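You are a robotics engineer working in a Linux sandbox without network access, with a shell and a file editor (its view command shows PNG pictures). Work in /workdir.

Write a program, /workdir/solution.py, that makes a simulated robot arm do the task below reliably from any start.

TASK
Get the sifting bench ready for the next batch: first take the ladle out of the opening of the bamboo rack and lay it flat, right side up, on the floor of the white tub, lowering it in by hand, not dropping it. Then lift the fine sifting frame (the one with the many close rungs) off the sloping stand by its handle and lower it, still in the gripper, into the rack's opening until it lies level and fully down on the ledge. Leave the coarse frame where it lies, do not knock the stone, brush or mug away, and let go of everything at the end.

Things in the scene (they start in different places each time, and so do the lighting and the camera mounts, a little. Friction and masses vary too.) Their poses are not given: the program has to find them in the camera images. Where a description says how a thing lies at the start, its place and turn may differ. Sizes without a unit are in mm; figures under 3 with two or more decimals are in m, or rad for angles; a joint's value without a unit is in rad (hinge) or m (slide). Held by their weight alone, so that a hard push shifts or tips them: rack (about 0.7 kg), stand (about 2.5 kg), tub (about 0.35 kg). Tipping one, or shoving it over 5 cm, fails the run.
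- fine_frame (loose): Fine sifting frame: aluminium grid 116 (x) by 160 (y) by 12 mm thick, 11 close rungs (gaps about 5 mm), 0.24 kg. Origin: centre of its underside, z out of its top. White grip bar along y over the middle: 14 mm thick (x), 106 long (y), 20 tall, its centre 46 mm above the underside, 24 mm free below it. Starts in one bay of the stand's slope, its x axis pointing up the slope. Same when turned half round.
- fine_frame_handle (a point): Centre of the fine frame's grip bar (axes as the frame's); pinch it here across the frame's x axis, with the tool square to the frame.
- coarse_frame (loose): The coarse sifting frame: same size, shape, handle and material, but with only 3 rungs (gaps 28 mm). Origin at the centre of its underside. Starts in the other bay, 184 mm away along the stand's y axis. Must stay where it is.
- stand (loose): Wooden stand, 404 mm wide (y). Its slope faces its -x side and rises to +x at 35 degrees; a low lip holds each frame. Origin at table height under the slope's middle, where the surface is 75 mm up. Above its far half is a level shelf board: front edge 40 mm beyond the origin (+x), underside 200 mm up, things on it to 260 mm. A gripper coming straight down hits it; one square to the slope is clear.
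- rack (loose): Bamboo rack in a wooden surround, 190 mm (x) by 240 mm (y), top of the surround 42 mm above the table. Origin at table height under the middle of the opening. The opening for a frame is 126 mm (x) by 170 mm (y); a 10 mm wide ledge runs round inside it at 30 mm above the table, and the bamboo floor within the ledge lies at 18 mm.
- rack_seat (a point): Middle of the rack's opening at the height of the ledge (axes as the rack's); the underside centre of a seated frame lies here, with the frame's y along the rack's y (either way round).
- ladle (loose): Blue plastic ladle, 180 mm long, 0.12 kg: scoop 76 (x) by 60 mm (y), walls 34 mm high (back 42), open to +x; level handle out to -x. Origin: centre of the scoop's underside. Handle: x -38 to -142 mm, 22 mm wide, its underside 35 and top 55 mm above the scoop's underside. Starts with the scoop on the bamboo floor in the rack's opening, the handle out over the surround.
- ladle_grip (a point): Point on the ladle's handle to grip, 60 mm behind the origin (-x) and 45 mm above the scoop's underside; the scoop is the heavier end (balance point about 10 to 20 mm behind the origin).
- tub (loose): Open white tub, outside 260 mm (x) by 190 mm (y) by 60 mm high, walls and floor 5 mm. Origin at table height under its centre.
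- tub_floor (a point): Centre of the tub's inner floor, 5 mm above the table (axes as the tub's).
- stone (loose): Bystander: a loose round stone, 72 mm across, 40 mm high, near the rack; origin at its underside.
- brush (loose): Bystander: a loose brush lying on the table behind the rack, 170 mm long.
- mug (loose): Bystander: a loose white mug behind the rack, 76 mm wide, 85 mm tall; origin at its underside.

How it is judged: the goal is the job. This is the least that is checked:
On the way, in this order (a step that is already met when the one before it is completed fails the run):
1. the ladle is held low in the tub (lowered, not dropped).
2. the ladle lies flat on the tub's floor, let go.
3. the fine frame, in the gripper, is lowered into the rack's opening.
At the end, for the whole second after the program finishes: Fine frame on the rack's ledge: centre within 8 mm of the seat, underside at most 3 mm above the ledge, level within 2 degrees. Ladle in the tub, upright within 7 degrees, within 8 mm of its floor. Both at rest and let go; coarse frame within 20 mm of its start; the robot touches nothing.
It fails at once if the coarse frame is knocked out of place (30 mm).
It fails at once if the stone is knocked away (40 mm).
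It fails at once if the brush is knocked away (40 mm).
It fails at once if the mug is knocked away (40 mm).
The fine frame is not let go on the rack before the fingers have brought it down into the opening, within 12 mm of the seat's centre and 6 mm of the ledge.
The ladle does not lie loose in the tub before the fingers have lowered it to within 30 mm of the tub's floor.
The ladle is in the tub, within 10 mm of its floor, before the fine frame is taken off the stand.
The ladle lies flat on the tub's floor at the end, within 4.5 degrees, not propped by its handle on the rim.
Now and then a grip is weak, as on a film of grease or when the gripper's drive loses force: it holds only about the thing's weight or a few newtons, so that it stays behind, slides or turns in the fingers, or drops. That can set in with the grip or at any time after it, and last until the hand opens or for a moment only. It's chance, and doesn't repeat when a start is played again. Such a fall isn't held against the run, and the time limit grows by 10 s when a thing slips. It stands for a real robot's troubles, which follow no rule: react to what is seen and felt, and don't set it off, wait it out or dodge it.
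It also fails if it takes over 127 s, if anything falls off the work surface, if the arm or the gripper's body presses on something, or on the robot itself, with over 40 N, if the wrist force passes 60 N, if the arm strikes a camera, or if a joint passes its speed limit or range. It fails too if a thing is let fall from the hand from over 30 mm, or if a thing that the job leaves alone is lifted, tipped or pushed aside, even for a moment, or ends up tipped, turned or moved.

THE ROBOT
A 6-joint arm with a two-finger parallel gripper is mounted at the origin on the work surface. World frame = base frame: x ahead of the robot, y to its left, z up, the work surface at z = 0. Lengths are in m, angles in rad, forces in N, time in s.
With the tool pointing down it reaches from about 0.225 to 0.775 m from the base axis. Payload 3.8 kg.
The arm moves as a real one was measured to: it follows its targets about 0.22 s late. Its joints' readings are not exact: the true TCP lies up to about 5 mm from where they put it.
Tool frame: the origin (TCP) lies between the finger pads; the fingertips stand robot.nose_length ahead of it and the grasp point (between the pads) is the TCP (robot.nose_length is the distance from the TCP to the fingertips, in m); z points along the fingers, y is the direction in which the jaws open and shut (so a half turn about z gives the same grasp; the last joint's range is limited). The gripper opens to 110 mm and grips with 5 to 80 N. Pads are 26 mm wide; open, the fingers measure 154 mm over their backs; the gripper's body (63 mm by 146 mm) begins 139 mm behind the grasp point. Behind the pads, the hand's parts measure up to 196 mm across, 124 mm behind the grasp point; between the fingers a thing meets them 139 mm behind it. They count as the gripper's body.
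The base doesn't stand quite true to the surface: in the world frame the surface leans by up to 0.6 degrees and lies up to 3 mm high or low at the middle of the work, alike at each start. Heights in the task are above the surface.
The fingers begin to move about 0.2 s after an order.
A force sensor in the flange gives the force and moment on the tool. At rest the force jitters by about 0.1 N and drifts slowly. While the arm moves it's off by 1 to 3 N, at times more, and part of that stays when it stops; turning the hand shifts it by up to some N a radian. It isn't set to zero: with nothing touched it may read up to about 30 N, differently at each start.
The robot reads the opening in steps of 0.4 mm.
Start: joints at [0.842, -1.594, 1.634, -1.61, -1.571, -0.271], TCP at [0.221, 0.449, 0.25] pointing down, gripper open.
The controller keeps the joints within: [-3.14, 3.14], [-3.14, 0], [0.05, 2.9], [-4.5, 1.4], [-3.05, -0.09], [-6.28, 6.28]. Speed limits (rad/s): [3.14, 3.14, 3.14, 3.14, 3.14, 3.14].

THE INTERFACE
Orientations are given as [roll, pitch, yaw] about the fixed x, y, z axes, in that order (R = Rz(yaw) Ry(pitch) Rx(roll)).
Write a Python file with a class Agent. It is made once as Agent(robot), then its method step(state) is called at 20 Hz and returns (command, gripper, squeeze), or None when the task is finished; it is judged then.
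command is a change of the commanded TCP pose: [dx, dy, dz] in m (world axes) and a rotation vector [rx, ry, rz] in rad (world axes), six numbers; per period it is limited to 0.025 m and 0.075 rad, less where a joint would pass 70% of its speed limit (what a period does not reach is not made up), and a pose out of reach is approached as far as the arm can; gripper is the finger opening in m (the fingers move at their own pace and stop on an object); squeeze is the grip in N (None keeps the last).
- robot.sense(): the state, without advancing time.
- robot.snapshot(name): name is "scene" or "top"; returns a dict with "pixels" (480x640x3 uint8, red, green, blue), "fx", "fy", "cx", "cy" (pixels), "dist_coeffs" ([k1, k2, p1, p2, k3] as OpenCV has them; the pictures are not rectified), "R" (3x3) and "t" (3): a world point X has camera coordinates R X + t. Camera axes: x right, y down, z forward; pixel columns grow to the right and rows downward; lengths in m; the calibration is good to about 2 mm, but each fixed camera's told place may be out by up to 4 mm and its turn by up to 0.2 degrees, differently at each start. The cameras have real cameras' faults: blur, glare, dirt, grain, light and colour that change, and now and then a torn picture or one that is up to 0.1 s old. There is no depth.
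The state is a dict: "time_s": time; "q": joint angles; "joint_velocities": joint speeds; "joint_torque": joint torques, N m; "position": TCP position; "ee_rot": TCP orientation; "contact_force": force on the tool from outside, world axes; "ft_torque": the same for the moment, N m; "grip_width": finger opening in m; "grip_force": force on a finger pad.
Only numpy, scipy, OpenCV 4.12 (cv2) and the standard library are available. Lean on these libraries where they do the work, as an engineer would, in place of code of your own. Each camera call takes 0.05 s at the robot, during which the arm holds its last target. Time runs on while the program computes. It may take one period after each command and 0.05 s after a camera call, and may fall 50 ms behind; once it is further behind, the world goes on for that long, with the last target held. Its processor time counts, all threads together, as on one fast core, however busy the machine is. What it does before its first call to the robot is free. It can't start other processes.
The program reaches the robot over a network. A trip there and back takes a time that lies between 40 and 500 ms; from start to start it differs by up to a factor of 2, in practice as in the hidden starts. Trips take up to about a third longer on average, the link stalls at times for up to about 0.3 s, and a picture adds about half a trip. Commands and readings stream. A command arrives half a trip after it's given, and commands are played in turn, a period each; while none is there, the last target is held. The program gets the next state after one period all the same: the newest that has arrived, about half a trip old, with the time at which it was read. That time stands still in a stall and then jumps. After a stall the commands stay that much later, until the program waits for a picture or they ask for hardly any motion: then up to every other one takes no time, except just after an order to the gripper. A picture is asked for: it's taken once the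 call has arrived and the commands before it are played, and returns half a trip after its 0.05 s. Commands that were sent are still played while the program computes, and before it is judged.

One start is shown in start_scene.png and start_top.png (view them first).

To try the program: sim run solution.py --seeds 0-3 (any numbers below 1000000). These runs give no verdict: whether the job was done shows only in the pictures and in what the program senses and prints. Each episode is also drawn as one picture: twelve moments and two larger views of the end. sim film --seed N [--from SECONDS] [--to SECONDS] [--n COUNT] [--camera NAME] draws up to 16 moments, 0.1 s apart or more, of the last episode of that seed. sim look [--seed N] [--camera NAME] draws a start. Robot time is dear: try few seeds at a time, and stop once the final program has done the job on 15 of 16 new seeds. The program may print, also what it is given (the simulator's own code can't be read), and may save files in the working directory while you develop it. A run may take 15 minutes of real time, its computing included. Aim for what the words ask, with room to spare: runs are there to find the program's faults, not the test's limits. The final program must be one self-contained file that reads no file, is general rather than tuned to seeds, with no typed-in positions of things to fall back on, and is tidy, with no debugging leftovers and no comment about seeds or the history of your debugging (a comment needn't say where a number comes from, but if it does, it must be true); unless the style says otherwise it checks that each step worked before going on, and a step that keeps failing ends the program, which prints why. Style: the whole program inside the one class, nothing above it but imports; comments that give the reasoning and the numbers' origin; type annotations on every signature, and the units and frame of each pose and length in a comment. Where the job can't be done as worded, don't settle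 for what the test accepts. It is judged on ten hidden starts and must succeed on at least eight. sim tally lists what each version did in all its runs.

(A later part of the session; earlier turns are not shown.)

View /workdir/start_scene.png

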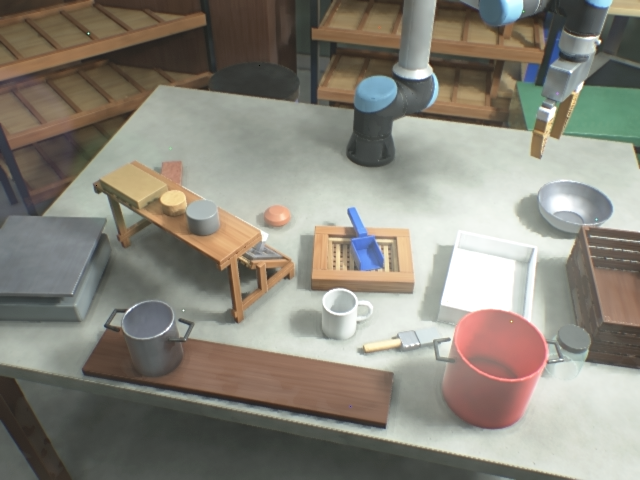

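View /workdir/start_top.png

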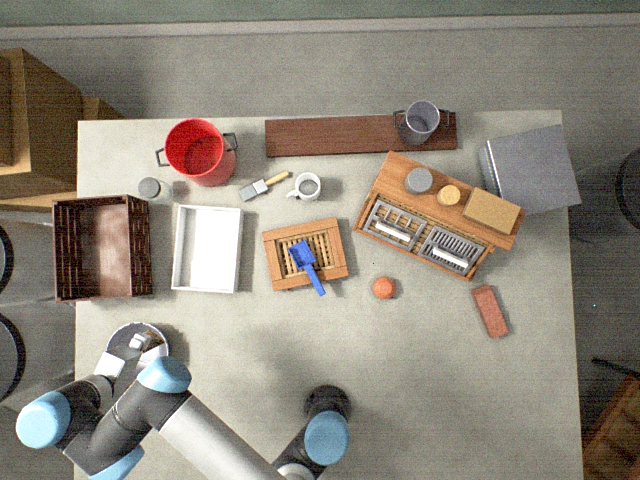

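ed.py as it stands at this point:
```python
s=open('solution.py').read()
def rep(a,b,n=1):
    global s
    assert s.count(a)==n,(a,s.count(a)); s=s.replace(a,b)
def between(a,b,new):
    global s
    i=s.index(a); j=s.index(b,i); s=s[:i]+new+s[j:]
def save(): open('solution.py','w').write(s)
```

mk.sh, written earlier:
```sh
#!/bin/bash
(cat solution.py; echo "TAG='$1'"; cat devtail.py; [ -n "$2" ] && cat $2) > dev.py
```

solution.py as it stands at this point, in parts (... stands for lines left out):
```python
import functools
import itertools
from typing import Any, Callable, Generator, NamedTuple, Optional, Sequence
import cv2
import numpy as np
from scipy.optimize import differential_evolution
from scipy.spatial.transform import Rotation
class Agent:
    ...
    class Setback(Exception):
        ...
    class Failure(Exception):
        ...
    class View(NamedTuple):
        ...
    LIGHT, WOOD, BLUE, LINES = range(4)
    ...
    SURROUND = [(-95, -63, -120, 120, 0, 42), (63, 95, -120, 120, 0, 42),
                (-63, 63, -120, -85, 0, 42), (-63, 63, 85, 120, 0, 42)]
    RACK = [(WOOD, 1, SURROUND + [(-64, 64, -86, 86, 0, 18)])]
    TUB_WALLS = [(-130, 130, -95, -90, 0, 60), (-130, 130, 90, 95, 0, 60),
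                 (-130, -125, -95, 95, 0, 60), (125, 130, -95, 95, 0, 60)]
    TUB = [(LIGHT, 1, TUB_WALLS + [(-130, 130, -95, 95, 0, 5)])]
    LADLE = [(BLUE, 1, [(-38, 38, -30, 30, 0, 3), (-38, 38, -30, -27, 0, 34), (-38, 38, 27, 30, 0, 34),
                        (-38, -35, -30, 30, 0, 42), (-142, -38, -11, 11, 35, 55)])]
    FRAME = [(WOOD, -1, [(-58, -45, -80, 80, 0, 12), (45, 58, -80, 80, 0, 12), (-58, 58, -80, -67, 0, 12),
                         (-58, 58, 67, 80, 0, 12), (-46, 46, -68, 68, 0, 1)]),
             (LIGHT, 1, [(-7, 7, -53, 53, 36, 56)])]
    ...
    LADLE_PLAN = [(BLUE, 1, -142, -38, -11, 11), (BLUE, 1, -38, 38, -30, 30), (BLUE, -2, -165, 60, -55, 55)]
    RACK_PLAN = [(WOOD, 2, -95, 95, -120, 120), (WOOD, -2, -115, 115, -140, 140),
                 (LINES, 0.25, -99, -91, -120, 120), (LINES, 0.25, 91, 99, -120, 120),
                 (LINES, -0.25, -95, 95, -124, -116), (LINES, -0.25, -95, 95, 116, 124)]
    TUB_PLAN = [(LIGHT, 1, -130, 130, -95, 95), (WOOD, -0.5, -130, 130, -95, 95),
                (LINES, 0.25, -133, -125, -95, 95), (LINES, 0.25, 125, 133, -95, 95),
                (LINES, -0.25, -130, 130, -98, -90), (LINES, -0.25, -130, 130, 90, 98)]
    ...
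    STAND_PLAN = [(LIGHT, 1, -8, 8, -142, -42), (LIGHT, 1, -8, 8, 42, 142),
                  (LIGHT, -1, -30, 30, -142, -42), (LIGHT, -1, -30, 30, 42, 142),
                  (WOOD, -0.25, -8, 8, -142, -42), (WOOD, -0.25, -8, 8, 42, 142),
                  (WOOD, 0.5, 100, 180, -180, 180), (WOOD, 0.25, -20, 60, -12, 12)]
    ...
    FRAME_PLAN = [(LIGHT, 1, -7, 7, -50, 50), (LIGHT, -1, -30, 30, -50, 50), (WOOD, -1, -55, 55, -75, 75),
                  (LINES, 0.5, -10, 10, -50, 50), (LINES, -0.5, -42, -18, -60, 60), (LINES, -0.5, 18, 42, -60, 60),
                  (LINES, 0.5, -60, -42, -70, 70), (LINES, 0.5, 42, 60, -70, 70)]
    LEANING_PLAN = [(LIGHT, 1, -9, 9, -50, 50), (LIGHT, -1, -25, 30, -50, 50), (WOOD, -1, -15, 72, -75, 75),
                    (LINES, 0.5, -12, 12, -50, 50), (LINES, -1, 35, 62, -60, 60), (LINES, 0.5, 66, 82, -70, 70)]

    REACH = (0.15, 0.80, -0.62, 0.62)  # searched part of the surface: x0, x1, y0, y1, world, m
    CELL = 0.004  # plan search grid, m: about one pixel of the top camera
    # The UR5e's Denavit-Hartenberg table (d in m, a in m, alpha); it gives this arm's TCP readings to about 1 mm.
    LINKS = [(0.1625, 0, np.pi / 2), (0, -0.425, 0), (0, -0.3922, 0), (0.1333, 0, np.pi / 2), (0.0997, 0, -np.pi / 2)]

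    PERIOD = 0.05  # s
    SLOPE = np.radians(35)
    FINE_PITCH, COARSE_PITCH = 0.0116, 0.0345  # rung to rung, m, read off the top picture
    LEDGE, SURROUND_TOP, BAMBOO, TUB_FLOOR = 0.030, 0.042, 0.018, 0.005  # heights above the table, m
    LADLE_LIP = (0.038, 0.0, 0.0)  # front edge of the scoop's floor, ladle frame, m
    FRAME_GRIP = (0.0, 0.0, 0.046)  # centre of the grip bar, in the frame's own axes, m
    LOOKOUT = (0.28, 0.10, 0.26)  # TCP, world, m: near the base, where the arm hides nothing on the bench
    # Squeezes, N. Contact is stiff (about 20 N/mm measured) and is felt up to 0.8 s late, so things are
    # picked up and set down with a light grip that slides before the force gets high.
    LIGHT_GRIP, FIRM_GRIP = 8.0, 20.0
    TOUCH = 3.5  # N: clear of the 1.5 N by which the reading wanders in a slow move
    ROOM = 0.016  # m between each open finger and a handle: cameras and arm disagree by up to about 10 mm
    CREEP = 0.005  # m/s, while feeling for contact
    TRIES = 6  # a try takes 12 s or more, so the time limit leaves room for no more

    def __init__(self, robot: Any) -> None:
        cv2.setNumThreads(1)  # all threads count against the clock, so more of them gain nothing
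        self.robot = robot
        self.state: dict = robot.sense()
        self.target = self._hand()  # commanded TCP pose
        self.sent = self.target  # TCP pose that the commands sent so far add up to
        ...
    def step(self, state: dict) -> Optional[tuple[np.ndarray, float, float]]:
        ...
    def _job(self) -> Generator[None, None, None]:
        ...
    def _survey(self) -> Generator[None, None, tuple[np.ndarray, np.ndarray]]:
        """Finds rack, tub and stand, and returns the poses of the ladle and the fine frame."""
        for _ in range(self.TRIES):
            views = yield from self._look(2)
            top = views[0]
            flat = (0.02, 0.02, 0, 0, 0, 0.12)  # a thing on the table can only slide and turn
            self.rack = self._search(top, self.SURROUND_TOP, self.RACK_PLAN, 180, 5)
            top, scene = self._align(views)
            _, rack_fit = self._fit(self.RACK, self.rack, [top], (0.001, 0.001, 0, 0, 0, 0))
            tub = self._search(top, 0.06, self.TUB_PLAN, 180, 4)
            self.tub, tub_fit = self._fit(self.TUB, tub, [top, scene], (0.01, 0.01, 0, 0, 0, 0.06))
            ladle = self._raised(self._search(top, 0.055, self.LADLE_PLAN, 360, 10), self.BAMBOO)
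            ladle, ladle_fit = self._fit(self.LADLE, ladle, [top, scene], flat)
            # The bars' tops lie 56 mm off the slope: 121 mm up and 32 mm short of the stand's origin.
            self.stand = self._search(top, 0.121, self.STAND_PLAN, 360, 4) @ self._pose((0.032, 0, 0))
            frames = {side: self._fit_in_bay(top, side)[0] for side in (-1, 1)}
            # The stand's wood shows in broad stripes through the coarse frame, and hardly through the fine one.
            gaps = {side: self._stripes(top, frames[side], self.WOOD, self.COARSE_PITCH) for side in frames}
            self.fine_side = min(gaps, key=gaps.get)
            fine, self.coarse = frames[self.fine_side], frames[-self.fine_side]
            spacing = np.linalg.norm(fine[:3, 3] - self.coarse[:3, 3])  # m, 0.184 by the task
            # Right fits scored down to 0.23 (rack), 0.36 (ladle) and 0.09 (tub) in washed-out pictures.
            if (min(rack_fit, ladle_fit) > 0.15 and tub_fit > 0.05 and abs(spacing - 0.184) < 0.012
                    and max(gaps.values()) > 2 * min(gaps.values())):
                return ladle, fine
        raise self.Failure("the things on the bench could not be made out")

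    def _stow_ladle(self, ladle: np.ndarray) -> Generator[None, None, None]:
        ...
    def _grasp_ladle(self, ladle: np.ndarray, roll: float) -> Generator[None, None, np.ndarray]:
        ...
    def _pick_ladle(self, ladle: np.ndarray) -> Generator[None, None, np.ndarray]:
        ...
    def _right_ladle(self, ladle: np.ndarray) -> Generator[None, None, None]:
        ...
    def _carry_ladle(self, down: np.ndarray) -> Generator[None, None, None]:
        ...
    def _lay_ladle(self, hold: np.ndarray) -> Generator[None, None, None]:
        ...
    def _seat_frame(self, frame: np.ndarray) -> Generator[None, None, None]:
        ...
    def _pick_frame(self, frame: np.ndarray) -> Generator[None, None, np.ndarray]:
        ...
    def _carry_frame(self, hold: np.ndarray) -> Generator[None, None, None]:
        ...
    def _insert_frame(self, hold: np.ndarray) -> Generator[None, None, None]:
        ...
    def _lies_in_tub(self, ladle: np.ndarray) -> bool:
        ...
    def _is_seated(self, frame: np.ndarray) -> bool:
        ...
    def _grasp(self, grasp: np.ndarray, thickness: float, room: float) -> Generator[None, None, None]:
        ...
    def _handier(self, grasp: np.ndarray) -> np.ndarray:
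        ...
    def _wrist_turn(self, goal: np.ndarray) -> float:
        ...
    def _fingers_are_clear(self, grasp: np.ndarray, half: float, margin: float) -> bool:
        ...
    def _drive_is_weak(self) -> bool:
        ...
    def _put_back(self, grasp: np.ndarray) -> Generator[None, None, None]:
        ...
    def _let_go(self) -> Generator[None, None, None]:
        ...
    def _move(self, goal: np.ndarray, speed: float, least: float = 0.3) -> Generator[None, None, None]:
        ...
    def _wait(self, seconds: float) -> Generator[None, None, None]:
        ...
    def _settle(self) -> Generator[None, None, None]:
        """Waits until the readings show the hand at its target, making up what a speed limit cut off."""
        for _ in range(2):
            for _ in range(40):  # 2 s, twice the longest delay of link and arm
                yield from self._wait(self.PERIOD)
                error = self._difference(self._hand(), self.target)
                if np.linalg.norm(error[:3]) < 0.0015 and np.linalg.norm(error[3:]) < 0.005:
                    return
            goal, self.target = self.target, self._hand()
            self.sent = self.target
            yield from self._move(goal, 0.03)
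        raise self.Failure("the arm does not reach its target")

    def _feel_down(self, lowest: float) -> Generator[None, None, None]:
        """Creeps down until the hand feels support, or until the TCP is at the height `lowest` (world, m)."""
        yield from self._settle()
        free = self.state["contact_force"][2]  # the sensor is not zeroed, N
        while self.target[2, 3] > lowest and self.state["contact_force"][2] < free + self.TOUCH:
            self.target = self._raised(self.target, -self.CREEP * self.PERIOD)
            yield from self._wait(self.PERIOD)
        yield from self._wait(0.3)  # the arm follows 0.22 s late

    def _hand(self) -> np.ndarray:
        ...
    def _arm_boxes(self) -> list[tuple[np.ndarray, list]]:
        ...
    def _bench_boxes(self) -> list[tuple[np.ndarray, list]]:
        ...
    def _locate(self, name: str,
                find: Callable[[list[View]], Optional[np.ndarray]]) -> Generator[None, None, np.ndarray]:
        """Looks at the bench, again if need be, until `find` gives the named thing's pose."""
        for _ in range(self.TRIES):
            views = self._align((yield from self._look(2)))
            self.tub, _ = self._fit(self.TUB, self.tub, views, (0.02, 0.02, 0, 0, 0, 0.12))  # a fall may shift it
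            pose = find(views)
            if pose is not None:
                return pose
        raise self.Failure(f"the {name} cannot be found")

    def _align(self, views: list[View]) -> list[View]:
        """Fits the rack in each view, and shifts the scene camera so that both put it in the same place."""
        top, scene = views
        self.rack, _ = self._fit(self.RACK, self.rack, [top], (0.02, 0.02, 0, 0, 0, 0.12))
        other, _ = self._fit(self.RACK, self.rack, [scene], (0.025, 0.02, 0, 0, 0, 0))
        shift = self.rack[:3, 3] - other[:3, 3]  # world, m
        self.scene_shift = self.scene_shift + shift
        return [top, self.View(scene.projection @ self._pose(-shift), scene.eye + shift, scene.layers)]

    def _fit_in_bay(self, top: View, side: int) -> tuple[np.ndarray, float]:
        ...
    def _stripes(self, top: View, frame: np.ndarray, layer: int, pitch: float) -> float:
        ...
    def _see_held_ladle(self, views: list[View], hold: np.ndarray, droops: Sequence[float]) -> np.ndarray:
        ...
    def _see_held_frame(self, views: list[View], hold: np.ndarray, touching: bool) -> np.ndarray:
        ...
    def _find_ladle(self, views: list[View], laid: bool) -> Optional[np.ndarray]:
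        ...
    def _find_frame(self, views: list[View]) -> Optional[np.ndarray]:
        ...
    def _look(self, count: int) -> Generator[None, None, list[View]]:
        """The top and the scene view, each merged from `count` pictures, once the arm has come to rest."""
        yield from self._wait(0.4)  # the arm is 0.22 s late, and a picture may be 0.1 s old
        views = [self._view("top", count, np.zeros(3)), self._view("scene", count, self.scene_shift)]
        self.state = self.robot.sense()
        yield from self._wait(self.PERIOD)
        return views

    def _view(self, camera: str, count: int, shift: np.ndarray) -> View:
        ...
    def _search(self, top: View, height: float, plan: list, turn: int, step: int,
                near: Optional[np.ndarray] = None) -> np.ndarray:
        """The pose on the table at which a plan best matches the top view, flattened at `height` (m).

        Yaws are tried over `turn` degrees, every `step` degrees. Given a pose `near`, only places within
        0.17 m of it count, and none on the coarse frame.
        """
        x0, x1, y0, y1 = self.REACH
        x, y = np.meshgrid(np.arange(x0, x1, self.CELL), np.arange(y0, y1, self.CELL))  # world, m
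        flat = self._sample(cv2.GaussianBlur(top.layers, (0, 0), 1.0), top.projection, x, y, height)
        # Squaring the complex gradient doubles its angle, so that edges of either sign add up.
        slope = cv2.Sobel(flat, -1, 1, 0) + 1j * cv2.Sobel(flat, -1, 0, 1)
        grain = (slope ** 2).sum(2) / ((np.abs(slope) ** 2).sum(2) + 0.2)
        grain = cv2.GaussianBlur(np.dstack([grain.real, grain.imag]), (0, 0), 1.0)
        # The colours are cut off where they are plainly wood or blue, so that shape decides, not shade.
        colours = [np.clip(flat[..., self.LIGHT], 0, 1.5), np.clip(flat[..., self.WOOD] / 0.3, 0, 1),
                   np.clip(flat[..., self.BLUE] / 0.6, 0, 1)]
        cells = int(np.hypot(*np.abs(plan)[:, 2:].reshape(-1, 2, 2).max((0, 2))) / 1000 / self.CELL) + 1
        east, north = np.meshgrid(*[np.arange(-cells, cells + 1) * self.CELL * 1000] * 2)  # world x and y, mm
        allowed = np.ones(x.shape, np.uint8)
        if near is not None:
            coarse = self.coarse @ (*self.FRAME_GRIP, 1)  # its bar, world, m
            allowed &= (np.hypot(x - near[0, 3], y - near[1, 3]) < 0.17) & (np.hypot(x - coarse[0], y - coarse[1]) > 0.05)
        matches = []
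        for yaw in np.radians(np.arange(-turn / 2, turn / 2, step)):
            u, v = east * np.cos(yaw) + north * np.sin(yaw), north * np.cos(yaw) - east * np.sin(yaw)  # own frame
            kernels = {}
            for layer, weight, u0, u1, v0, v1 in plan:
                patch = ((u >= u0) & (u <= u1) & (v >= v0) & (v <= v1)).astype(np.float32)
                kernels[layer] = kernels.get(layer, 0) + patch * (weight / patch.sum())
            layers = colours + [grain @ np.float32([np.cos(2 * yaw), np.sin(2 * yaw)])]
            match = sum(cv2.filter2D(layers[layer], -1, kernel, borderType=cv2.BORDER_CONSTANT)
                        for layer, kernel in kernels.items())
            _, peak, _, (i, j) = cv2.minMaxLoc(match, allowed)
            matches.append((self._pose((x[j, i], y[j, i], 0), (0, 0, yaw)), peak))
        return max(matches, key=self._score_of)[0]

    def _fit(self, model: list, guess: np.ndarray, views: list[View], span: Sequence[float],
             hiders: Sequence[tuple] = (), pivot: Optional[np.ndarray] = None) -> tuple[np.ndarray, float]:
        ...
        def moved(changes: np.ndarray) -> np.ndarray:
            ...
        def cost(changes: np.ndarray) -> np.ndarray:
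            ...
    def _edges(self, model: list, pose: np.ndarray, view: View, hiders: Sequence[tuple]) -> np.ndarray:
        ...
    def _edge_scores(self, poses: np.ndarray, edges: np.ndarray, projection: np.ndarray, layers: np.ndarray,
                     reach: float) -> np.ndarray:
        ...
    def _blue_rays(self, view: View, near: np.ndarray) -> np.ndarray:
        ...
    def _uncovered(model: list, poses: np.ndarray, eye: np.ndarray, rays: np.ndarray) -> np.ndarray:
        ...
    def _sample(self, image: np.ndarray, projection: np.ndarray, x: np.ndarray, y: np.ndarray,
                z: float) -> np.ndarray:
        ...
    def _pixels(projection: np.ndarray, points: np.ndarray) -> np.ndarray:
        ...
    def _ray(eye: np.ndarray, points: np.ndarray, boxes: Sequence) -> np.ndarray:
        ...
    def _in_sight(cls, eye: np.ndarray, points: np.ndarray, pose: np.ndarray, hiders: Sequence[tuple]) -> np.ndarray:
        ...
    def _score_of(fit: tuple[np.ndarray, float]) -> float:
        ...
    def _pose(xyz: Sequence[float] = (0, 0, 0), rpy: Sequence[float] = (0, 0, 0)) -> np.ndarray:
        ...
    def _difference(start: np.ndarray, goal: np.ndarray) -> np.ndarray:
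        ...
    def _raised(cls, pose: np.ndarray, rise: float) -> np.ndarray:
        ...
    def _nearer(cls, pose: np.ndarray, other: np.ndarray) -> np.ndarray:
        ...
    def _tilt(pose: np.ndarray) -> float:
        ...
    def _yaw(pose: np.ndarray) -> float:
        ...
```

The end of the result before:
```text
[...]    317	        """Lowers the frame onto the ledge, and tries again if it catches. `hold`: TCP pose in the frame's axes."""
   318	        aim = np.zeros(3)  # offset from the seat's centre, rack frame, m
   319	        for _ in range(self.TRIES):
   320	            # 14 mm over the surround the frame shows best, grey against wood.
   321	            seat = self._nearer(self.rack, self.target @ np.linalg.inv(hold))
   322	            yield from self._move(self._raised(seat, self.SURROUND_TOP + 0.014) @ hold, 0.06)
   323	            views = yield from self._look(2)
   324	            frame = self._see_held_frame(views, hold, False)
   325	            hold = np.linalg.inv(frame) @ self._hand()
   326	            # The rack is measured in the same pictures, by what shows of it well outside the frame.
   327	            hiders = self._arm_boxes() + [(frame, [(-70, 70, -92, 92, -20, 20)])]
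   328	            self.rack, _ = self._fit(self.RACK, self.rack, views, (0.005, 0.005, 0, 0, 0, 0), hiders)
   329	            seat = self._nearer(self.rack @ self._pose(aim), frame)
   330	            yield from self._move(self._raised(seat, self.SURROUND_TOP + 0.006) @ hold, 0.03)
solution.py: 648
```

```bash
cd /workdir; python3 - <<'E'
from ed import *
rep("for _ in range(40):  # 2 s, twice the longest delay of link and arm","for _ in range(60):  # 3 s, well over the delay of the link, its stalls and the arm")
rep('''                if np.linalg.norm(error[:3]) < 0.0015 and np.linalg.norm(error[3:]) < 0.005:
''','''                # m and rad: more than the arm gives under a light touch (about 1.2 mm at 18 N).
                if np.linalg.norm(error[:3]) < 0.002 and np.linalg.norm(error[3:]) < 0.01:
''')
rep('''        free = self.state["contact_force"][2]  # the sensor''','''        yield from self._wait(0.15)  # for the last of the motion to leave the force reading
        free = self.state["contact_force"][2]  # the sensor''')
rep("yield from self._wait(0.4)  # the arm is 0.22 s late","yield from self._wait(0.5)  # the arm is 0.22 s late")
rep("    TRIES = 6  # a try takes 12 s or more, so the time limit leaves room for no more\n","    TRIES = 6  # per step: the job takes about 55 s of the 127 s, and a fresh grip 12 s or more\n")
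rep("# The UR5e's Denavit-Hartenberg table (d in m, a in m, alpha); it gives this arm's TCP readings to about 1 mm.","# Denavit-Hartenberg rows (d in m, a in m, alpha in rad) of the UR5e, whose table fits this arm to about 1 mm.")
rep('''            allowed &= (np.hypot(x - near[0, 3], y - near[1, 3]) < 0.17) & (np.hypot(x - coarse[0], y - coarse[1]) > 0.05)
''','''            allowed &= np.hypot(x - near[0, 3], y - near[1, 3]) < 0.17
            allowed &= np.hypot(x - coarse[0], y - coarse[1]) > 0.05
''')
rep('''            top = views[0]
            flat = (0.02, 0.02, 0, 0, 0, 0.12)  # a thing on the table can only slide and turn
            self.rack = self._search(top, self.SURROUND_TOP''','''            self.rack = self._search(views[0], self.SURROUND_TOP''')
rep("[top, scene], flat)","[top, scene], self.ON_TABLE)")
rep("[top], (0.02, 0.02, 0, 0, 0, 0.12))","[top], self.ON_TABLE)")
rep("views, (0.02, 0.02, 0, 0, 0, 0.12))  # a fall","views, self.ON_TABLE)  # a fall")
rep('''    # Denavit''','''    ON_TABLE = (0.02, 0.02, 0, 0, 0, 0.12)  # fit span of a thing that can only slide (m) and turn (rad), own axes
    # Denavit''')
save()
E
sed -n 330,680p solution.py
cat > sc3.py <<'E'
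SC={1299:(.022,lambda p,a:p[2]>.185,.02175,13),
2915:(.022,lambda p,a:p[2]>.17,.0218,9),
1013:(.022,lambda p,a:p[1]>.22,.026,12),
657:(.022,lambda p,a:p[2]>.185 and p[1]>.10,.026,12),
1192:(.014,lambda p,a:p[1]>-.1,.01385,4),
1442:(.014,lambda p,a:p[1]>0 and p[2]<.09,.018,12)}
E
cat sc3.py inj.py > x.py; ./mk.sh e x.py; sim run dev.py --seeds 2,3,4,5,6,8 | grep -v align
```

```text
            self.squeeze = self.LIGHT_GRIP
            yield from self._feel_down((self._raised(seat, self.LEDGE) @ hold)[2, 3] - 0.006)
            views = yield from self._look(1)
            frame = self._see_held_frame(views, hold, True)
            if self._is_seated(frame):
                return
            print("Fine frame: it caught on the surround.")
            offset = (np.linalg.inv(self.rack) @ frame)[:2, 3]  # rack frame, m
            aim[:2] -= 0.002 * offset / np.linalg.norm(offset)
            yield from self._move(self._raised(self.target, 0.018), 0.04)
            self.squeeze = self.FIRM_GRIP
        raise self.Failure("the fine frame keeps catching on the rack's surround")

    def _lies_in_tub(self, ladle: np.ndarray) -> bool:
        """Whether a ladle at this pose lies flat on the tub's floor, as far as the cameras can tell."""
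        local = np.linalg.inv(self.tub) @ ladle  # tub frame
        ends = local @ np.array([(0.038, 0, 0, 1), (-0.142, 0, 0.045, 1)]).T  # lip and handle's end, tub frame, m
        inside = np.all(np.abs(ends[:2].T) < (0.125, 0.09))
        return bool(inside and local[2, 3] < self.TUB_FLOOR + 0.012 and self._tilt(ladle) < 0.2)

    def _is_seated(self, frame: np.ndarray) -> bool:
        """Whether a frame at this pose is down on the ledge."""
        # With one edge on the 12 mm higher surround, its centre is 6 mm up or more and it tips by 0.075 or more.
        x, y, z = (np.linalg.inv(self.rack) @ frame)[:3, 3]  # rack frame, m
        return bool(max(abs(x), abs(y)) < 0.007 and z < self.LEDGE + 0.004 and self._tilt(frame) < 0.06)

    # ---------------------------------------------------------------- hand and arm

    def _grasp(self, grasp: np.ndarray, thickness: float, room: float) -> Generator[None, None, None]:
        """Comes in along the fingers to the TCP pose `grasp` and closes lightly on a handle.

        `thickness` is the handle's and `room` the gap to each finger on the way in, both in m.
        """
        self.opening = thickness + 2 * room
        yield from self._move(grasp @ self._pose((0, 0, -0.09)), 0.25)
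        yield from self._settle()
        yield from self._move(grasp, 0.08)
        yield from self._settle()
        self.opening, self.squeeze, self.last_held = 0.0, self.LIGHT_GRIP, grasp
        for _ in range(60):  # 3 s: the link's delay and the fingers' travel take about 1 s
            yield
            if self.state["grip_width"] < thickness + 0.004:
                break
        yield from self._wait(0.2)
        if abs(self.state["grip_width"] - thickness) > 0.006:
            raise self.Setback("the fingers did not close on the handle")
        self.held_width = thickness

    def _handier(self, grasp: np.ndarray) -> np.ndarray:
        """A TCP pose, or the same grasp turned half round, whichever leaves the last joint less wound up."""
        options = [grasp, grasp @ self._pose(rpy=(0, 0, np.pi))]
        return options[np.argmin([abs(self.state["q"][5] + self._wrist_turn(pose)) for pose in options])]

    def _wrist_turn(self, goal: np.ndarray) -> float:
        """Roughly the last joint's turn (rad) on the way to a TCP pose: the base's turn less the hand's."""
        swing = np.arctan2(goal[1, 3], goal[0, 3]) - np.arctan2(self.target[1, 3], self.target[0, 3])
        return float(swing - self._difference(self.target, goal)[5])

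    def _fingers_are_clear(self, grasp: np.ndarray, half: float, margin: float) -> bool:
        """Whether fingers `half` (m) to each side of the TCP pose `grasp` miss tub and rack.

        They must pass `margin` (m) beside them or stay 5 mm above them.
        """
        tip = self.robot.nose_length
        # The tips' way in, and the tapering backs 25 mm further up (y and z in the tool frame, m).
        outline = [(y, tip) for y in np.linspace(0.01, half + 0.002, 5)] + [(half + 0.008, tip - 0.025)]
        points = np.array([(x, side * y, z) for x in (-0.013, 0, 0.013) for side in (-1, 1) for y, z in outline])
        growth = (-1000 * margin, 1000 * margin) * 2 + (0, 5)  # mm
        obstacles = [(self.tub, np.add(self.TUB_WALLS, growth)), (self.rack, np.add(self.SURROUND, growth))]
        return bool(np.all(self._in_sight(np.array([0, 0, -1.0]), points, grasp, obstacles)))

    def _drive_is_weak(self) -> bool:
        """Whether the pads press with under half of the firm grip."""
        return bool(self.state["grip_force"] < self.FIRM_GRIP / 2)

    def _put_back(self, grasp: np.ndarray) -> Generator[None, None, None]:
        """Returns a weakly held thing to the TCP pose it was gripped at, for a fresh grip."""
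        self.squeeze = self.LIGHT_GRIP
        yield from self._move(grasp, 0.04)
        raise self.Setback("the grip was too weak")

    def _let_go(self) -> Generator[None, None, None]:
        """Opens the hand, backs out along the fingers, and goes to the lookout."""
        self.held_width = 0.0
        self.opening = 0.05
        for _ in range(60):
            yield
            if self.state["grip_width"] > self.opening - 0.004:
                break
        else:
            raise self.Failure("the fingers did not open")
        yield from self._move(self.target @ self._pose((0, 0, -np.clip(0.2 - self.target[2, 3], 0, 0.12))), 0.15)
        yield from self._move(self._pose(self.LOOKOUT, (np.pi, 0, self._yaw(self.target))), 0.25)

    def _move(self, goal: np.ndarray, speed: float, least: float = 0.3) -> Generator[None, None, None]:
        """Moves the TCP straight to a pose, easing in and out, at a mean `speed` (m/s), in `least` s or more."""
        start = self.target
        change = self._difference(start, goal)
        # The peak is pi/2 times the mean: 0.8 rad/s stays within the 0.075 rad a period allowed for the hand,
        # and 1.1 rad/s within the 2.2 rad/s allowed for a joint.
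        duration = max(np.linalg.norm(change[:3]) / speed, np.linalg.norm(change[3:]) / 0.8,
                       abs(self._wrist_turn(goal)) / 1.1, least)  # s
        steps = int(duration / self.PERIOD) + 1
        for share in 0.5 - 0.5 * np.cos(np.pi * np.arange(1, steps + 1) / steps):
            self.target = start.copy()
            self.target[:3, :3] = Rotation.from_rotvec(share * change[3:]).as_matrix() @ start[:3, :3]
            self.target[:3, 3] += share * change[:3]
            yield from self._wait(self.PERIOD)

    def _wait(self, seconds: float) -> Generator[None, None, None]:
        """Lets time pass, and notices when the fingers shut on nothing."""
        for _ in range(round(seconds / self.PERIOD)):
            yield
            if self.state["grip_width"] < self.held_width / 2:
                raise self.Setback("it slipped out of the fingers")
            if self.held_width:
                self.last_held = self._hand()

    def _settle(self) -> Generator[None, None, None]:
        """Waits until the readings show the hand at its target, making up what a speed limit cut off."""
        for _ in range(2):
            for _ in range(60):  # 3 s, well over the delay of the link, its stalls and the arm
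                yield from self._wait(self.PERIOD)
                error = self._difference(self._hand(), self.target)
                # m and rad: more than the arm gives under a light touch (about 1.2 mm at 18 N).
                if np.linalg.norm(error[:3]) < 0.002 and np.linalg.norm(error[3:]) < 0.01:
                    return
            goal, self.target = self.target, self._hand()
            self.sent = self.target
            yield from self._move(goal, 0.03)
        raise self.Failure("the arm does not reach its target")

    def _feel_down(self, lowest: float) -> Generator[None, None, None]:
        """Creeps down until the hand feels support, or until the TCP is at the height `lowest` (world, m)."""
        yield from self._settle()
        yield from self._wait(0.15)  # for the last of the motion to leave the force reading
        free = self.state["contact_force"][2]  # the sensor is not zeroed, N
        while self.target[2, 3] > lowest and self.state["contact_force"][2] < free + self.TOUCH:
            self.target = self._raised(self.target, -self.CREEP * self.PERIOD)
            yield from self._wait(self.PERIOD)
        yield from self._wait(0.3)  # the arm follows 0.22 s late

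    def _hand(self) -> np.ndarray:
        """The TCP pose as last read."""
        return self._pose(self.state["position"], self.state["ee_rot"])

    def _arm_boxes(self) -> list[tuple[np.ndarray, list]]:
        """What the robot hides from the cameras: (pose, boxes in mm in that frame), a little oversize."""
        links = [self._pose(rpy=(0, 0, np.pi))]
        for angle, (d, a, alpha) in zip(self.state["q"], self.LINKS):
            links.append(links[-1] @ self._pose((0, 0, d), (0, 0, angle)) @ self._pose((a, 0, 0), (alpha, 0, 0)))
        w = 500 * self.state["grip_width"]  # half the opening, mm
        fingers_and_body = [(-18, 18, w, w + 18, -30, 22), (-18, 18, -w - 18, -w, -30, 22),
                            (-18, 18, w, w + 45, -140, -30), (-18, 18, -w - 45, -w, -140, -30),
                            (-37, 37, -78, 78, -230, -130)]
        return [(self._hand(), fingers_and_body),
                (links[5], [(-43, 43, -43, 43, -60, 120), (-43, 43, -43, 160, -43, 43)]),
                (links[4], [(-43, 43, -190, 0, -43, 43)]),
                (links[3], [(0, 392, -45, 45, -40, 55)])]

    def _bench_boxes(self) -> list[tuple[np.ndarray, list]]:
        """Tub, rack, shelf and slope as (pose, boxes in mm in that frame). The boards' sizes are estimates."""
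        slope = self.stand @ self._pose((0, 0, 0.075), (0, -self.SLOPE, 0))
        return [(self.tub, self.TUB_WALLS), (self.rack, self.SURROUND),
                (self.stand, [(40, 175, -215, 215, 200, 225)]), (slope, [(-70, 90, -202, 202, -15, -4)])]

    # ---------------------------------------------------------------- finding things

    def _locate(self, name: str,
                find: Callable[[list[View]], Optional[np.ndarray]]) -> Generator[None, None, np.ndarray]:
        """Looks at the bench, again if need be, until `find` gives the named thing's pose."""
        for _ in range(self.TRIES):
            views = self._align((yield from self._look(2)))
            self.tub, _ = self._fit(self.TUB, self.tub, views, self.ON_TABLE)  # a fall may shift it
            pose = find(views)
            if pose is not None:
                return pose
        raise self.Failure(f"the {name} cannot be found")

    def _align(self, views: list[View]) -> list[View]:
        """Fits the rack in each view, and shifts the scene camera so that both put it in the same place."""
        top, scene = views
        self.rack, _ = self._fit(self.RACK, self.rack, [top], self.ON_TABLE)
        other, _ = self._fit(self.RACK, self.rack, [scene], (0.025, 0.02, 0, 0, 0, 0))
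        shift = self.rack[:3, 3] - other[:3, 3]  # world, m
        self.scene_shift = self.scene_shift + shift
        return [top, self.View(scene.projection @ self._pose(-shift), scene.eye + shift, scene.layers)]

    def _fit_in_bay(self, top: View, side: int) -> tuple[np.ndarray, float]:
        """Pose and score of a frame in the bay on the stand's -y or +y `side`."""
        bay = self.stand @ self._pose((0, side * 0.092, 0.075))  # level, on the slope in the bay's middle
        return self._fit(self.FRAME, bay @ self._pose(rpy=(0, -self.SLOPE, 0)), [top],
                         (0.015, 0.015, 0, 0, 0, 0.1), pivot=bay)

    def _stripes(self, top: View, frame: np.ndarray, layer: int, pitch: float) -> float:
        """Amplitude of a layer's stripes of a given pitch (m) along the y of a frame at this pose."""
        amplitudes = []
        for side in (-1, 1):  # the bar hides part of one half or the other
            x, y = np.meshgrid(side * np.linspace(0.018, 0.04, 8), np.linspace(-0.058, 0.058, 100))  # own axes, m
            profile = self._sample(top.layers, top.projection @ frame, x, y, 0.008)[..., layer].mean(1)
            amplitudes.append(abs(np.mean((profile - profile.mean()) * np.exp(2j * np.pi * y[:, 0] / pitch))))
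        return float(max(amplitudes))

    def _see_held_ladle(self, views: list[View], hold: np.ndarray, droops: Sequence[float]) -> np.ndarray:
        """Pose of the ladle in the fingers, starting from `hold` (TCP in its frame) turned by each droop (rad)."""
        back = self._pose(-hold[:3, 3])
        grip = self._hand() @ np.linalg.inv(back @ hold)  # the ladle's axes, at the TCP
        fits = [self._fit(self.LADLE, grip @ self._pose(rpy=(0, droop, 0)) @ back, views,
                          (0.016, 0.012, 0.02, 0, 0.25, 0), self._arm_boxes(), grip) for droop in droops]
        return max(fits, key=self._score_of)[0]

    def _see_held_frame(self, views: list[View], hold: np.ndarray, touching: bool) -> np.ndarray:
        """Pose of the frame in the fingers, starting from `hold` (TCP pose in its axes)."""
        guess = self._hand() @ np.linalg.inv(hold)
        hiders = self._arm_boxes() + self._bench_boxes()
        # It can swing about the pads' axis; only when it rests on something can it also tip between them.
        span = (0.01, 0.01, 0.014, 0.16, 0.12, 0) if touching else (0.016, 0.016, 0.02, 0.16, 0, 0)
        frame, score = self._fit(self.FRAME, guess, views, span, hiders)
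        if not touching and self._tilt(np.linalg.inv(guess) @ frame) < 0.05:
            frame[:3, :3] = guess[:3, :3]  # so small a swing is the fit's noise
        return frame

    def _find_ladle(self, views: list[View], laid: bool) -> Optional[np.ndarray]:
        """Pose of the ladle lying anywhere on the bench, if seen; `laid` if it was set down by hand."""
        hiders = self._bench_boxes()
        middle = self._pose((-0.05, 0, 0.028))  # of its bulk, ladle frame, m
        found = self._raised(self._search(views[0], 0.045, self.LADLE_PLAN, 360, 10), 0.012) @ middle
        fits = []
        # It rests upright or on either side; only a fall leaves it upside down. That pose has nearly the
        # outline of the upright one, and has to fit clearly better to be believed.
        for roll, doubt in [(0, 0), (np.pi / 2, 0), (-np.pi / 2, 0)] + ([] if laid else [(np.pi, 0.06)]):
            guess = found @ self._pose(rpy=(roll, 0, 0)) @ np.linalg.inv(middle)
            pose, score = self._fit(self.LADLE, guess, views, (0.02, 0.025, 0.03, 0, 0.5, 0.25), hiders, found)
            fits.append((pose, score - doubt))
        ladle, score = max(fits, key=self._score_of)
        return ladle if score > 0.15 else None

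    def _find_frame(self, views: list[View]) -> Optional[np.ndarray]:
        """Pose of the fine frame, if seen: in the rack, in its bay, or wherever it fell."""
        top, hiders = views[0], self._bench_boxes()
        # The empty opening and the empty bay have frame-like edges too (scores to 0.3), but no fine rungs.
        for frame, score in (self._fit(self.FRAME, self._raised(self.rack, self.LEDGE + 0.003), views,
                                       (0.012, 0.012, 0.01, 0.12, 0.15, 0.06), hiders),
                             self._fit_in_bay(top, self.fine_side)):
            if score > 0.33 and self._stripes(top, frame, self.LIGHT, self.FINE_PITCH) > 0.02:
                return frame
        fits = []
        # Starts are (height of the bar's top in m, tip in rad): flat on the table first, then on or against something.
        for plan, turn, starts in ((self.FRAME_PLAN, 180, [(0.056, 0), *itertools.product((0.075, 0.1), (-0.2, 0.2))]),
                                   (self.LEANING_PLAN, 360, itertools.product((0.075, 0.1), (-0.45, -0.7)))):
            bar = self._raised(self._search(top, 0.08, plan, turn, 6, self.last_held), 0.08)
            sight = (bar[:3, 3] - top.eye) / (bar[2, 3] - top.eye[2])  # line of sight, world, per m of height
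            for height, tip in starts:
                pivot = self._pose(sight * (height - 0.08)) @ bar
                guess = pivot @ self._pose(rpy=(0, tip, 0)) @ self._pose((0, 0, -0.056))
                span = (0.012, 0.02, 0.015, 0.35, 0.2, 0.15) if tip else (0.012, 0.02, 0, 0, 0, 0.15)
                fits.append(self._fit(self.FRAME, guess, views, span, hiders, pivot))
        frame, score = max(fits, key=self._score_of)
        if fits[0][1] > score - 0.03:  # the freer fits have more ways to suit stray edges
            frame, score = fits[0]
        else:
            frame, score = self._fit(self.FRAME, frame, views, (0.008, 0.008, 0.008, 0.12, 0.12, 0.05), hiders)
        return frame if score > 0.27 and self._stripes(top, frame, self.LIGHT, self.FINE_PITCH) > 0.02 else None

    # ---------------------------------------------------------------- pictures and fitting

    def _look(self, count: int) -> Generator[None, None, list[View]]:
        """The top and the scene view, each merged from `count` pictures, once the arm has come to rest."""
        yield from self._wait(0.5)  # the arm is 0.22 s late, and a picture may be 0.1 s old
        views = [self._view("top", count, np.zeros(3)), self._view("scene", count, self.scene_shift)]
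        self.state = self.robot.sense()
        yield from self._wait(self.PERIOD)
        return views

    def _view(self, camera: str, count: int, shift: np.ndarray) -> View:
        """Merges pictures into a view whose camera is moved by `shift` (world, m)."""
        x, y = np.meshgrid(np.linspace(0.2, 0.7, 30), np.linspace(-0.4, 0.4, 40))  # mostly bare table, world, m
        total, weights = 0.0, []
        # The exposure flickers. Washed-out pictures count for little, and up to two more are taken for them.
        while sum(weights) < count - 0.6 and len(weights) < count + 2:
            shot = self.robot.snapshot(camera)
            lens = np.array([[shot["fx"], 0, shot["cx"]], [0, shot["fy"], shot["cy"]], [0, 0, 1]])
            projection = lens @ np.c_[shot["R"], shot["t"]] @ self._pose(-shift)
            rgb = shot["pixels"].astype(np.float32)
            table = self._sample(rgb, projection, x, y, 0.0).reshape(-1, 3)
            level = table.mean(1, keepdims=True)
            grey = np.median(table / (level + 1), 0) * np.median(level) + 1  # the table's colour
            weights.append(max(float(np.mean(level < 250)) ** 2, 0.02))
            total = total + rgb * (weights[-1] / grey)
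        rgb = cv2.undistort(total / sum(weights), lens, np.asarray(shot["dist_coeffs"]))
        red, green, blue = cv2.split(rgb)
        light = (red + green + blue) / 3
        scale = 0.6 * cv2.GaussianBlur(light, (0, 0), 1.0) + 0.3  # evens out shade without blowing up grain
        deep_blue = np.maximum(blue - np.maximum(red, 1.5 * green - 0.5 * red), 0)  # not the arm's cyan caps
        layers = cv2.merge([light, np.maximum(red - blue, -0.05) / scale, deep_blue / scale])
        return self.View(projection, shift - np.transpose(shot["R"]) @ shot["t"], layers)

    def _search(self, top: View, height: float, plan: list, turn: int, step: int,
                near: Optional[np.ndarray] = None) -> np.ndarray:
        """The pose on the table at which a plan best matches the top view, flattened at `height` (m).

        Yaws are tried over `turn` degrees, every `step` degrees. Given a pose `near`, only places within
        0.17 m of it count, and none on the coarse frame.
        """
        x0, x1, y0, y1 = self.REACH
        x, y = np.meshgrid(np.arange(x0, x1, self.CELL), np.arange(y0, y1, self.CELL))  # world, m
        flat = self._sample(cv2.GaussianBlur(top.layers, (0, 0), 1.0), top.projection, x, y, height)
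        # Squaring the complex gradient doubles its angle, so that edges of either sign add up.
        slope = cv2.Sobel(flat, -1, 1, 0) + 1j * cv2.Sobel(flat, -1, 0, 1)
        grain = (slope ** 2).sum(2) / ((np.abs(slope) ** 2).sum(2) + 0.2)
        grain = cv2.GaussianBlur(np.dstack([grain.real, grain.imag]), (0, 0), 1.0)
        # The colours are cut off where they are plainly wood or blue, so that shape decides, not shade.
        colours = [np.clip(flat[..., self.LIGHT], 0, 1.5), np.clip(flat[..., self.WOOD] / 0.3, 0, 1),
                   np.clip(flat[..., self.BLUE] / 0.6, 0, 1)]
        cells = int(np.hypot(*np.abs(plan)[:, 2:].reshape(-1, 2, 2).max((0, 2))) / 1000 / self.CELL) + 1
        east, north = np.meshgrid(*[np.arange(-cells, cells + 1) * self.CELL * 1000] * 2)  # world x and y, mm
        allowed = np.ones(x.shape, np.uint8)
        if near is not None:
            coarse = self.coarse @ (*self.FRAME_GRIP, 1)  # its bar, world, m
            allowed &= np.hypot(x - near[0, 3], y - near[1, 3]) < 0.17
            allowed &= np.hypot(x - coarse[0], y - coarse[1]) > 0.05
        matches = []
        for yaw in np.radians(np.arange(-turn / 2, turn / 2, step)):
            u, v = east * np.cos(yaw) + north * np.sin(yaw), north * np.cos(yaw) - east * np.sin(yaw)  # own frame
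            kernels = {}
            for layer, weight, u0, u1, v0, v1 in plan:
                patch = ((u >= u0) & (u <= u1) & (v >= v0) & (v <= v1)).astype(np.float32)
                kernels[layer] = kernels.get(layer, 0) + patch * (weight / patch.sum())
            layers = colours + [grain @ np.float32([np.cos(2 * yaw), np.sin(2 * yaw)])]
            match = sum(cv2.filter2D(layers[layer], -1, kernel, borderType=cv2.BORDER_CONSTANT)
                        for layer, kernel in kernels.items())
            _, peak, _, (i, j) = cv2.minMaxLoc(match, allowed)
            matches.append((self._pose((x[j, i], y[j, i], 0), (0, 0, yaw)), peak))
        return max(matches, key=self._score_of)[0]

    def _fit(self, model: list, guess: np.ndarray, views: list[View], span: Sequence[float],
             hiders: Sequence[tuple] = (), pivot: Optional[np.ndarray] = None) -> tuple[np.ndarray, float]:
        """The pose near `guess` at which a model's edges best match the views, and their mean score.

        `span` bounds the shift (m) along and the turn (rad) about the axes of the pose `pivot`, by default
        the thing's own. `hiders` are (pose, boxes in mm in that frame) that block the view.
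        """
        free = np.asarray(span) > 0
        axes = np.eye(4) if pivot is None else np.linalg.inv(guess) @ pivot  # the pivot in the thing's frame
        pose, score = guess, 0.0
        # Part of the ladle is often hidden, and then a wrong pose may fit the edges. It must cover the blue too.
        sights = [(view.eye, self._blue_rays(view, guess @ axes)) for view in views if model is self.LADLE]

        def moved(changes: np.ndarray) -> np.ndarray:
            """Poses for changes (one per column; m and rad, pivot's axes) of the current pose."""
            full = np.zeros((changes.shape[1], 6))
seed 2: ran (60.88 s, 2.88 s of it while the program computed)
  peaks (forces smoothed over 0.04 s; joint_speed as a share of its limit): {'wrist_N': 17.88, 'joint_speed': 0.44}
  printed:
    Done: the ladle lies in the tub and the fine frame on the ledge.
    re_1299
    12.2 held ladle [2.0, 4.5, 0.6, -0.0, -4.5, 0.0] 0.53
    12.8 INJECT [0.42  0.153 0.185]
    15.9 held ladle [-51.5, 5.6, -30.9, -0.0, 49.5, -0.0] 0.04
    19.3 held ladle [-49.1, 5.7, -28.8, 0.0, 49.8, -0.0] 0.31
    25.0 felt: stop above lowest 3.0 dF 8.8
    31.1 ladle in tub frame [60.7, 0.1, 6.1, -0.2, -1.4, 0.3] 0.5 tub [496.2, 388.7]
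    45.6 held frame False [5.7, -1.7, 54.1, -0.0, 0.0, -0.0] 0.49 rack [471.3, 100.4]
    51.9 felt: stop above lowest 0.2 dF 19.1
    53.6 held frame True [1.4, -0.3, 29.7, -1.4, 0.4, -0.0] 0.49 rack [470.3, 100.1]
    59.2 frame in rack frame [0.4, 0.2, 29.7, -0.3, 0.2, 0.2] 0.54
seed 3: ran (62.63 s, 2.95 s of it while the program computed)
  peaks (forces smoothed over 0.04 s; joint_speed as a share of its limit): {'wrist_N': 19.02, 'joint_speed': 0.45}
  printed:
    Done: the ladle lies in the tub and the fine frame on the ledge.
    re_2915
    12.1 held ladle [-0.3, 0.1, -2.6, 0.0, -3.2, 0.0] 0.57
    12.6 INJECT [0.425 0.029 0.171]
    16.6 held ladle [-77.9, 3.8, -32.4, 0.0, 66.9, 0.0] -0.54
    20.0 held ladle [-77.5, 3.3, -32.2, 0.0, 67.1, 0.0] -0.57
    26.6 felt: stop above lowest 2.5 dF 8.7
    32.7 ladle in tub frame [55.7, 0.6, 6.5, -0.0, -1.5, -0.1] 0.44 tub [455.3, 413.6]
    47.8 held frame False [2.4, 0.6, 55.4, 0.0, 0.0, -0.0] 0.46 rack [488.1, 11.2]
    53.5 felt: stop above lowest 2.5 dF 17.3
    55.3 held frame True [1.2, -0.1, 30.4, -0.3, 0.0, 0.0] 0.51 rack [486.8, 11.0]
    60.8 frame in rack frame [-0.4, -0.1, 29.9, 0.4, -0.0, 1.1] 0.54
seed 4: ran (23.32 s, 2.25 s of it while the program computed)
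  peaks (forces smoothed over 0.04 s; joint_speed as a share of its limit): {'wrist_N': 2.22, 'joint_speed': 0.29}
  printed:
    Ladle: it slipped out of the fingers.
    Stopped: there is no room for the fingers beside the ladle's handle.
    re_1013
    12.4 held ladle [0.3, 1.3, -1.0, -0.0, -1.0, 0.0] 0.57
    13.8 INJECT [0.46 0.23 0.19]
    21.2 ladle in tub frame [-7.5, -168.6, 29.9, -88.5, 2.4, -3.8] 0.37 tub [548.4, 407.1]
seed 5: ran (73.66 s, 3.17 s of it while the program computed)
  peaks (forces smoothed over 0.04 s; joint_speed as a share of its limit): {'wrist_N': 19.33, 'joint_speed': 0.54}
  printed:
    Ladle: it slipped out of the fingers.
    Done: the ladle lies in the tub and the fine frame on the ledge.
    re_657
    12.5 held ladle [3.3, 1.1, 3.8, 0.0, -1.1, -0.0] 0.48
    13.7 INJECT [0.451 0.109 0.19 ]
    20.9 ladle in tub frame [25.7, -253.8, 42.0, 88.0, 15.3, 0.0] 0.3 tub [494.0, 363.0]
    37.1 felt: stop above lowest -0.0 dF 3.0
    43.6 ladle in tub frame [-47.3, 8.1, 9.7, -0.0, 0.9, -151.7] 0.39 tub [493.6, 363.2]
    58.2 held frame False [-0.4, 0.5, 52.6, 0.0, 0.0, -0.0] 0.43 rack [503.8, 48.1]
    64.0 felt: stop above lowest 2.0 dF 14.9
    65.9 held frame True [1.2, -0.5, 29.8, -0.3, 0.7, -0.0] 0.46 rack [503.1, 47.9]
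    71.9 frame in rack frame [1.2, 0.5, 30.6, -0.3, 0.7, 0.1] 0.49
seed 6: ran (52.85 s, 2.73 s of it while the program computed)
  peaks (forces smoothed over 0.04 s; joint_speed as a share of its limit): {'wrist_N': 9.94, 'joint_speed': 0.43}
  printed:
    Done: the ladle lies in the tub and the fine frame on the ledge.
    re_1192
    11.3 held ladle [0.7, 0.8, 0.8, 0.0, 0.4, -0.0] 0.51
    15.0 held ladle [-4.3, 2.9, -2.5, 0.0, -0.6, 0.0] 0.41
    19.9 felt: stop above lowest 3.6 dF 8.3
    25.4 ladle in tub frame [58.5, -0.2, 6.7, -0.1, -2.2, -0.1] 0.48 tub [426.5, 393.7]
    34.2 INJECT [ 0.46  -0.095  0.126]
    38.4 held frame False [0.9, 0.3, 47.1, 8.3, 0.0, 0.0] 0.38 rack [474.6, 96.6]
    44.7 felt: stop above lowest 0.0 dF 3.9
    46.3 held frame True [-0.0, 5.7, 31.9, 0.3, -1.1, -0.0] 0.45 rack [474.8, 96.8]
    51.1 frame in rack frame [-0.6, 4.9, 32.0, 0.0, -1.3, -0.3] 0.56
seed 8: ran (81.13 s, 3.77 s of it while the program computed)
  peaks (forces smoothed over 0.04 s; joint_speed as a share of its limit): {'wrist_N': 11.87, 'joint_speed': 0.47}
  printed:
    Ladle: it slipped out of the fingers.
    Ladle: it slipped out of the fingers.
    Done: the ladle lies in the tub and the fine frame on the ledge.
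    re_1442
    18.1 ladle in tub frame [75.3, -348.2, 19.2, 0.0, -1.7, -58.8] 0.55 tub [416.8, 407.6]
    31.0 ladle in tub frame [70.3, -343.6, 18.3, -0.0, 0.7, -78.3] 0.53 tub [416.6, 407.6]
    38.0 held ladle [-0.5, 1.6, -2.0, 0.0, 0.3, 0.0] 0.49
    43.4 held ladle [2.5, 3.1, -0.7, -0.0, -2.0, -0.0] 0.5
    48.2 felt: stop above lowest 3.7 dF 6.9
    54.7 ladle in tub frame [59.2, 1.6, 3.5, -0.4, -1.3, -0.2] 0.45 tub [416.5, 407.6]
    69.2 held frame False [2.9, -1.6, 54.5, 0.0, 0.0, 0.0] 0.37 rack [469.5, 60.9]
    71.3 INJECT [0.465 0.062 0.09 ]
    72.4 felt: stop above lowest 14.5 dF 3.2
    74.2 held frame True [1.0, -0.6, 30.0, -0.4, -0.5, -0.0] 0.44 rack [468.4, 60.7]
    79.4 frame in rack frame [-0.8, 0.3, 29.9, 0.4, 0.1, -0.4] 0.5
seed 2 drawn, picture: /workdir/pics/film_41_2.png
seed 3 drawn, picture: /workdir/pics/film_41_3.png
seed 4 drawn, picture: /workdir/pics/film_41_4.png
seed 5 drawn, picture: /workdir/pics/film_41_5.png
seed 6 drawn, picture: /workdir/pics/film_41_6.png
seed 8 drawn, picture: /workdir/pics/film_41_8.png
6 run
```

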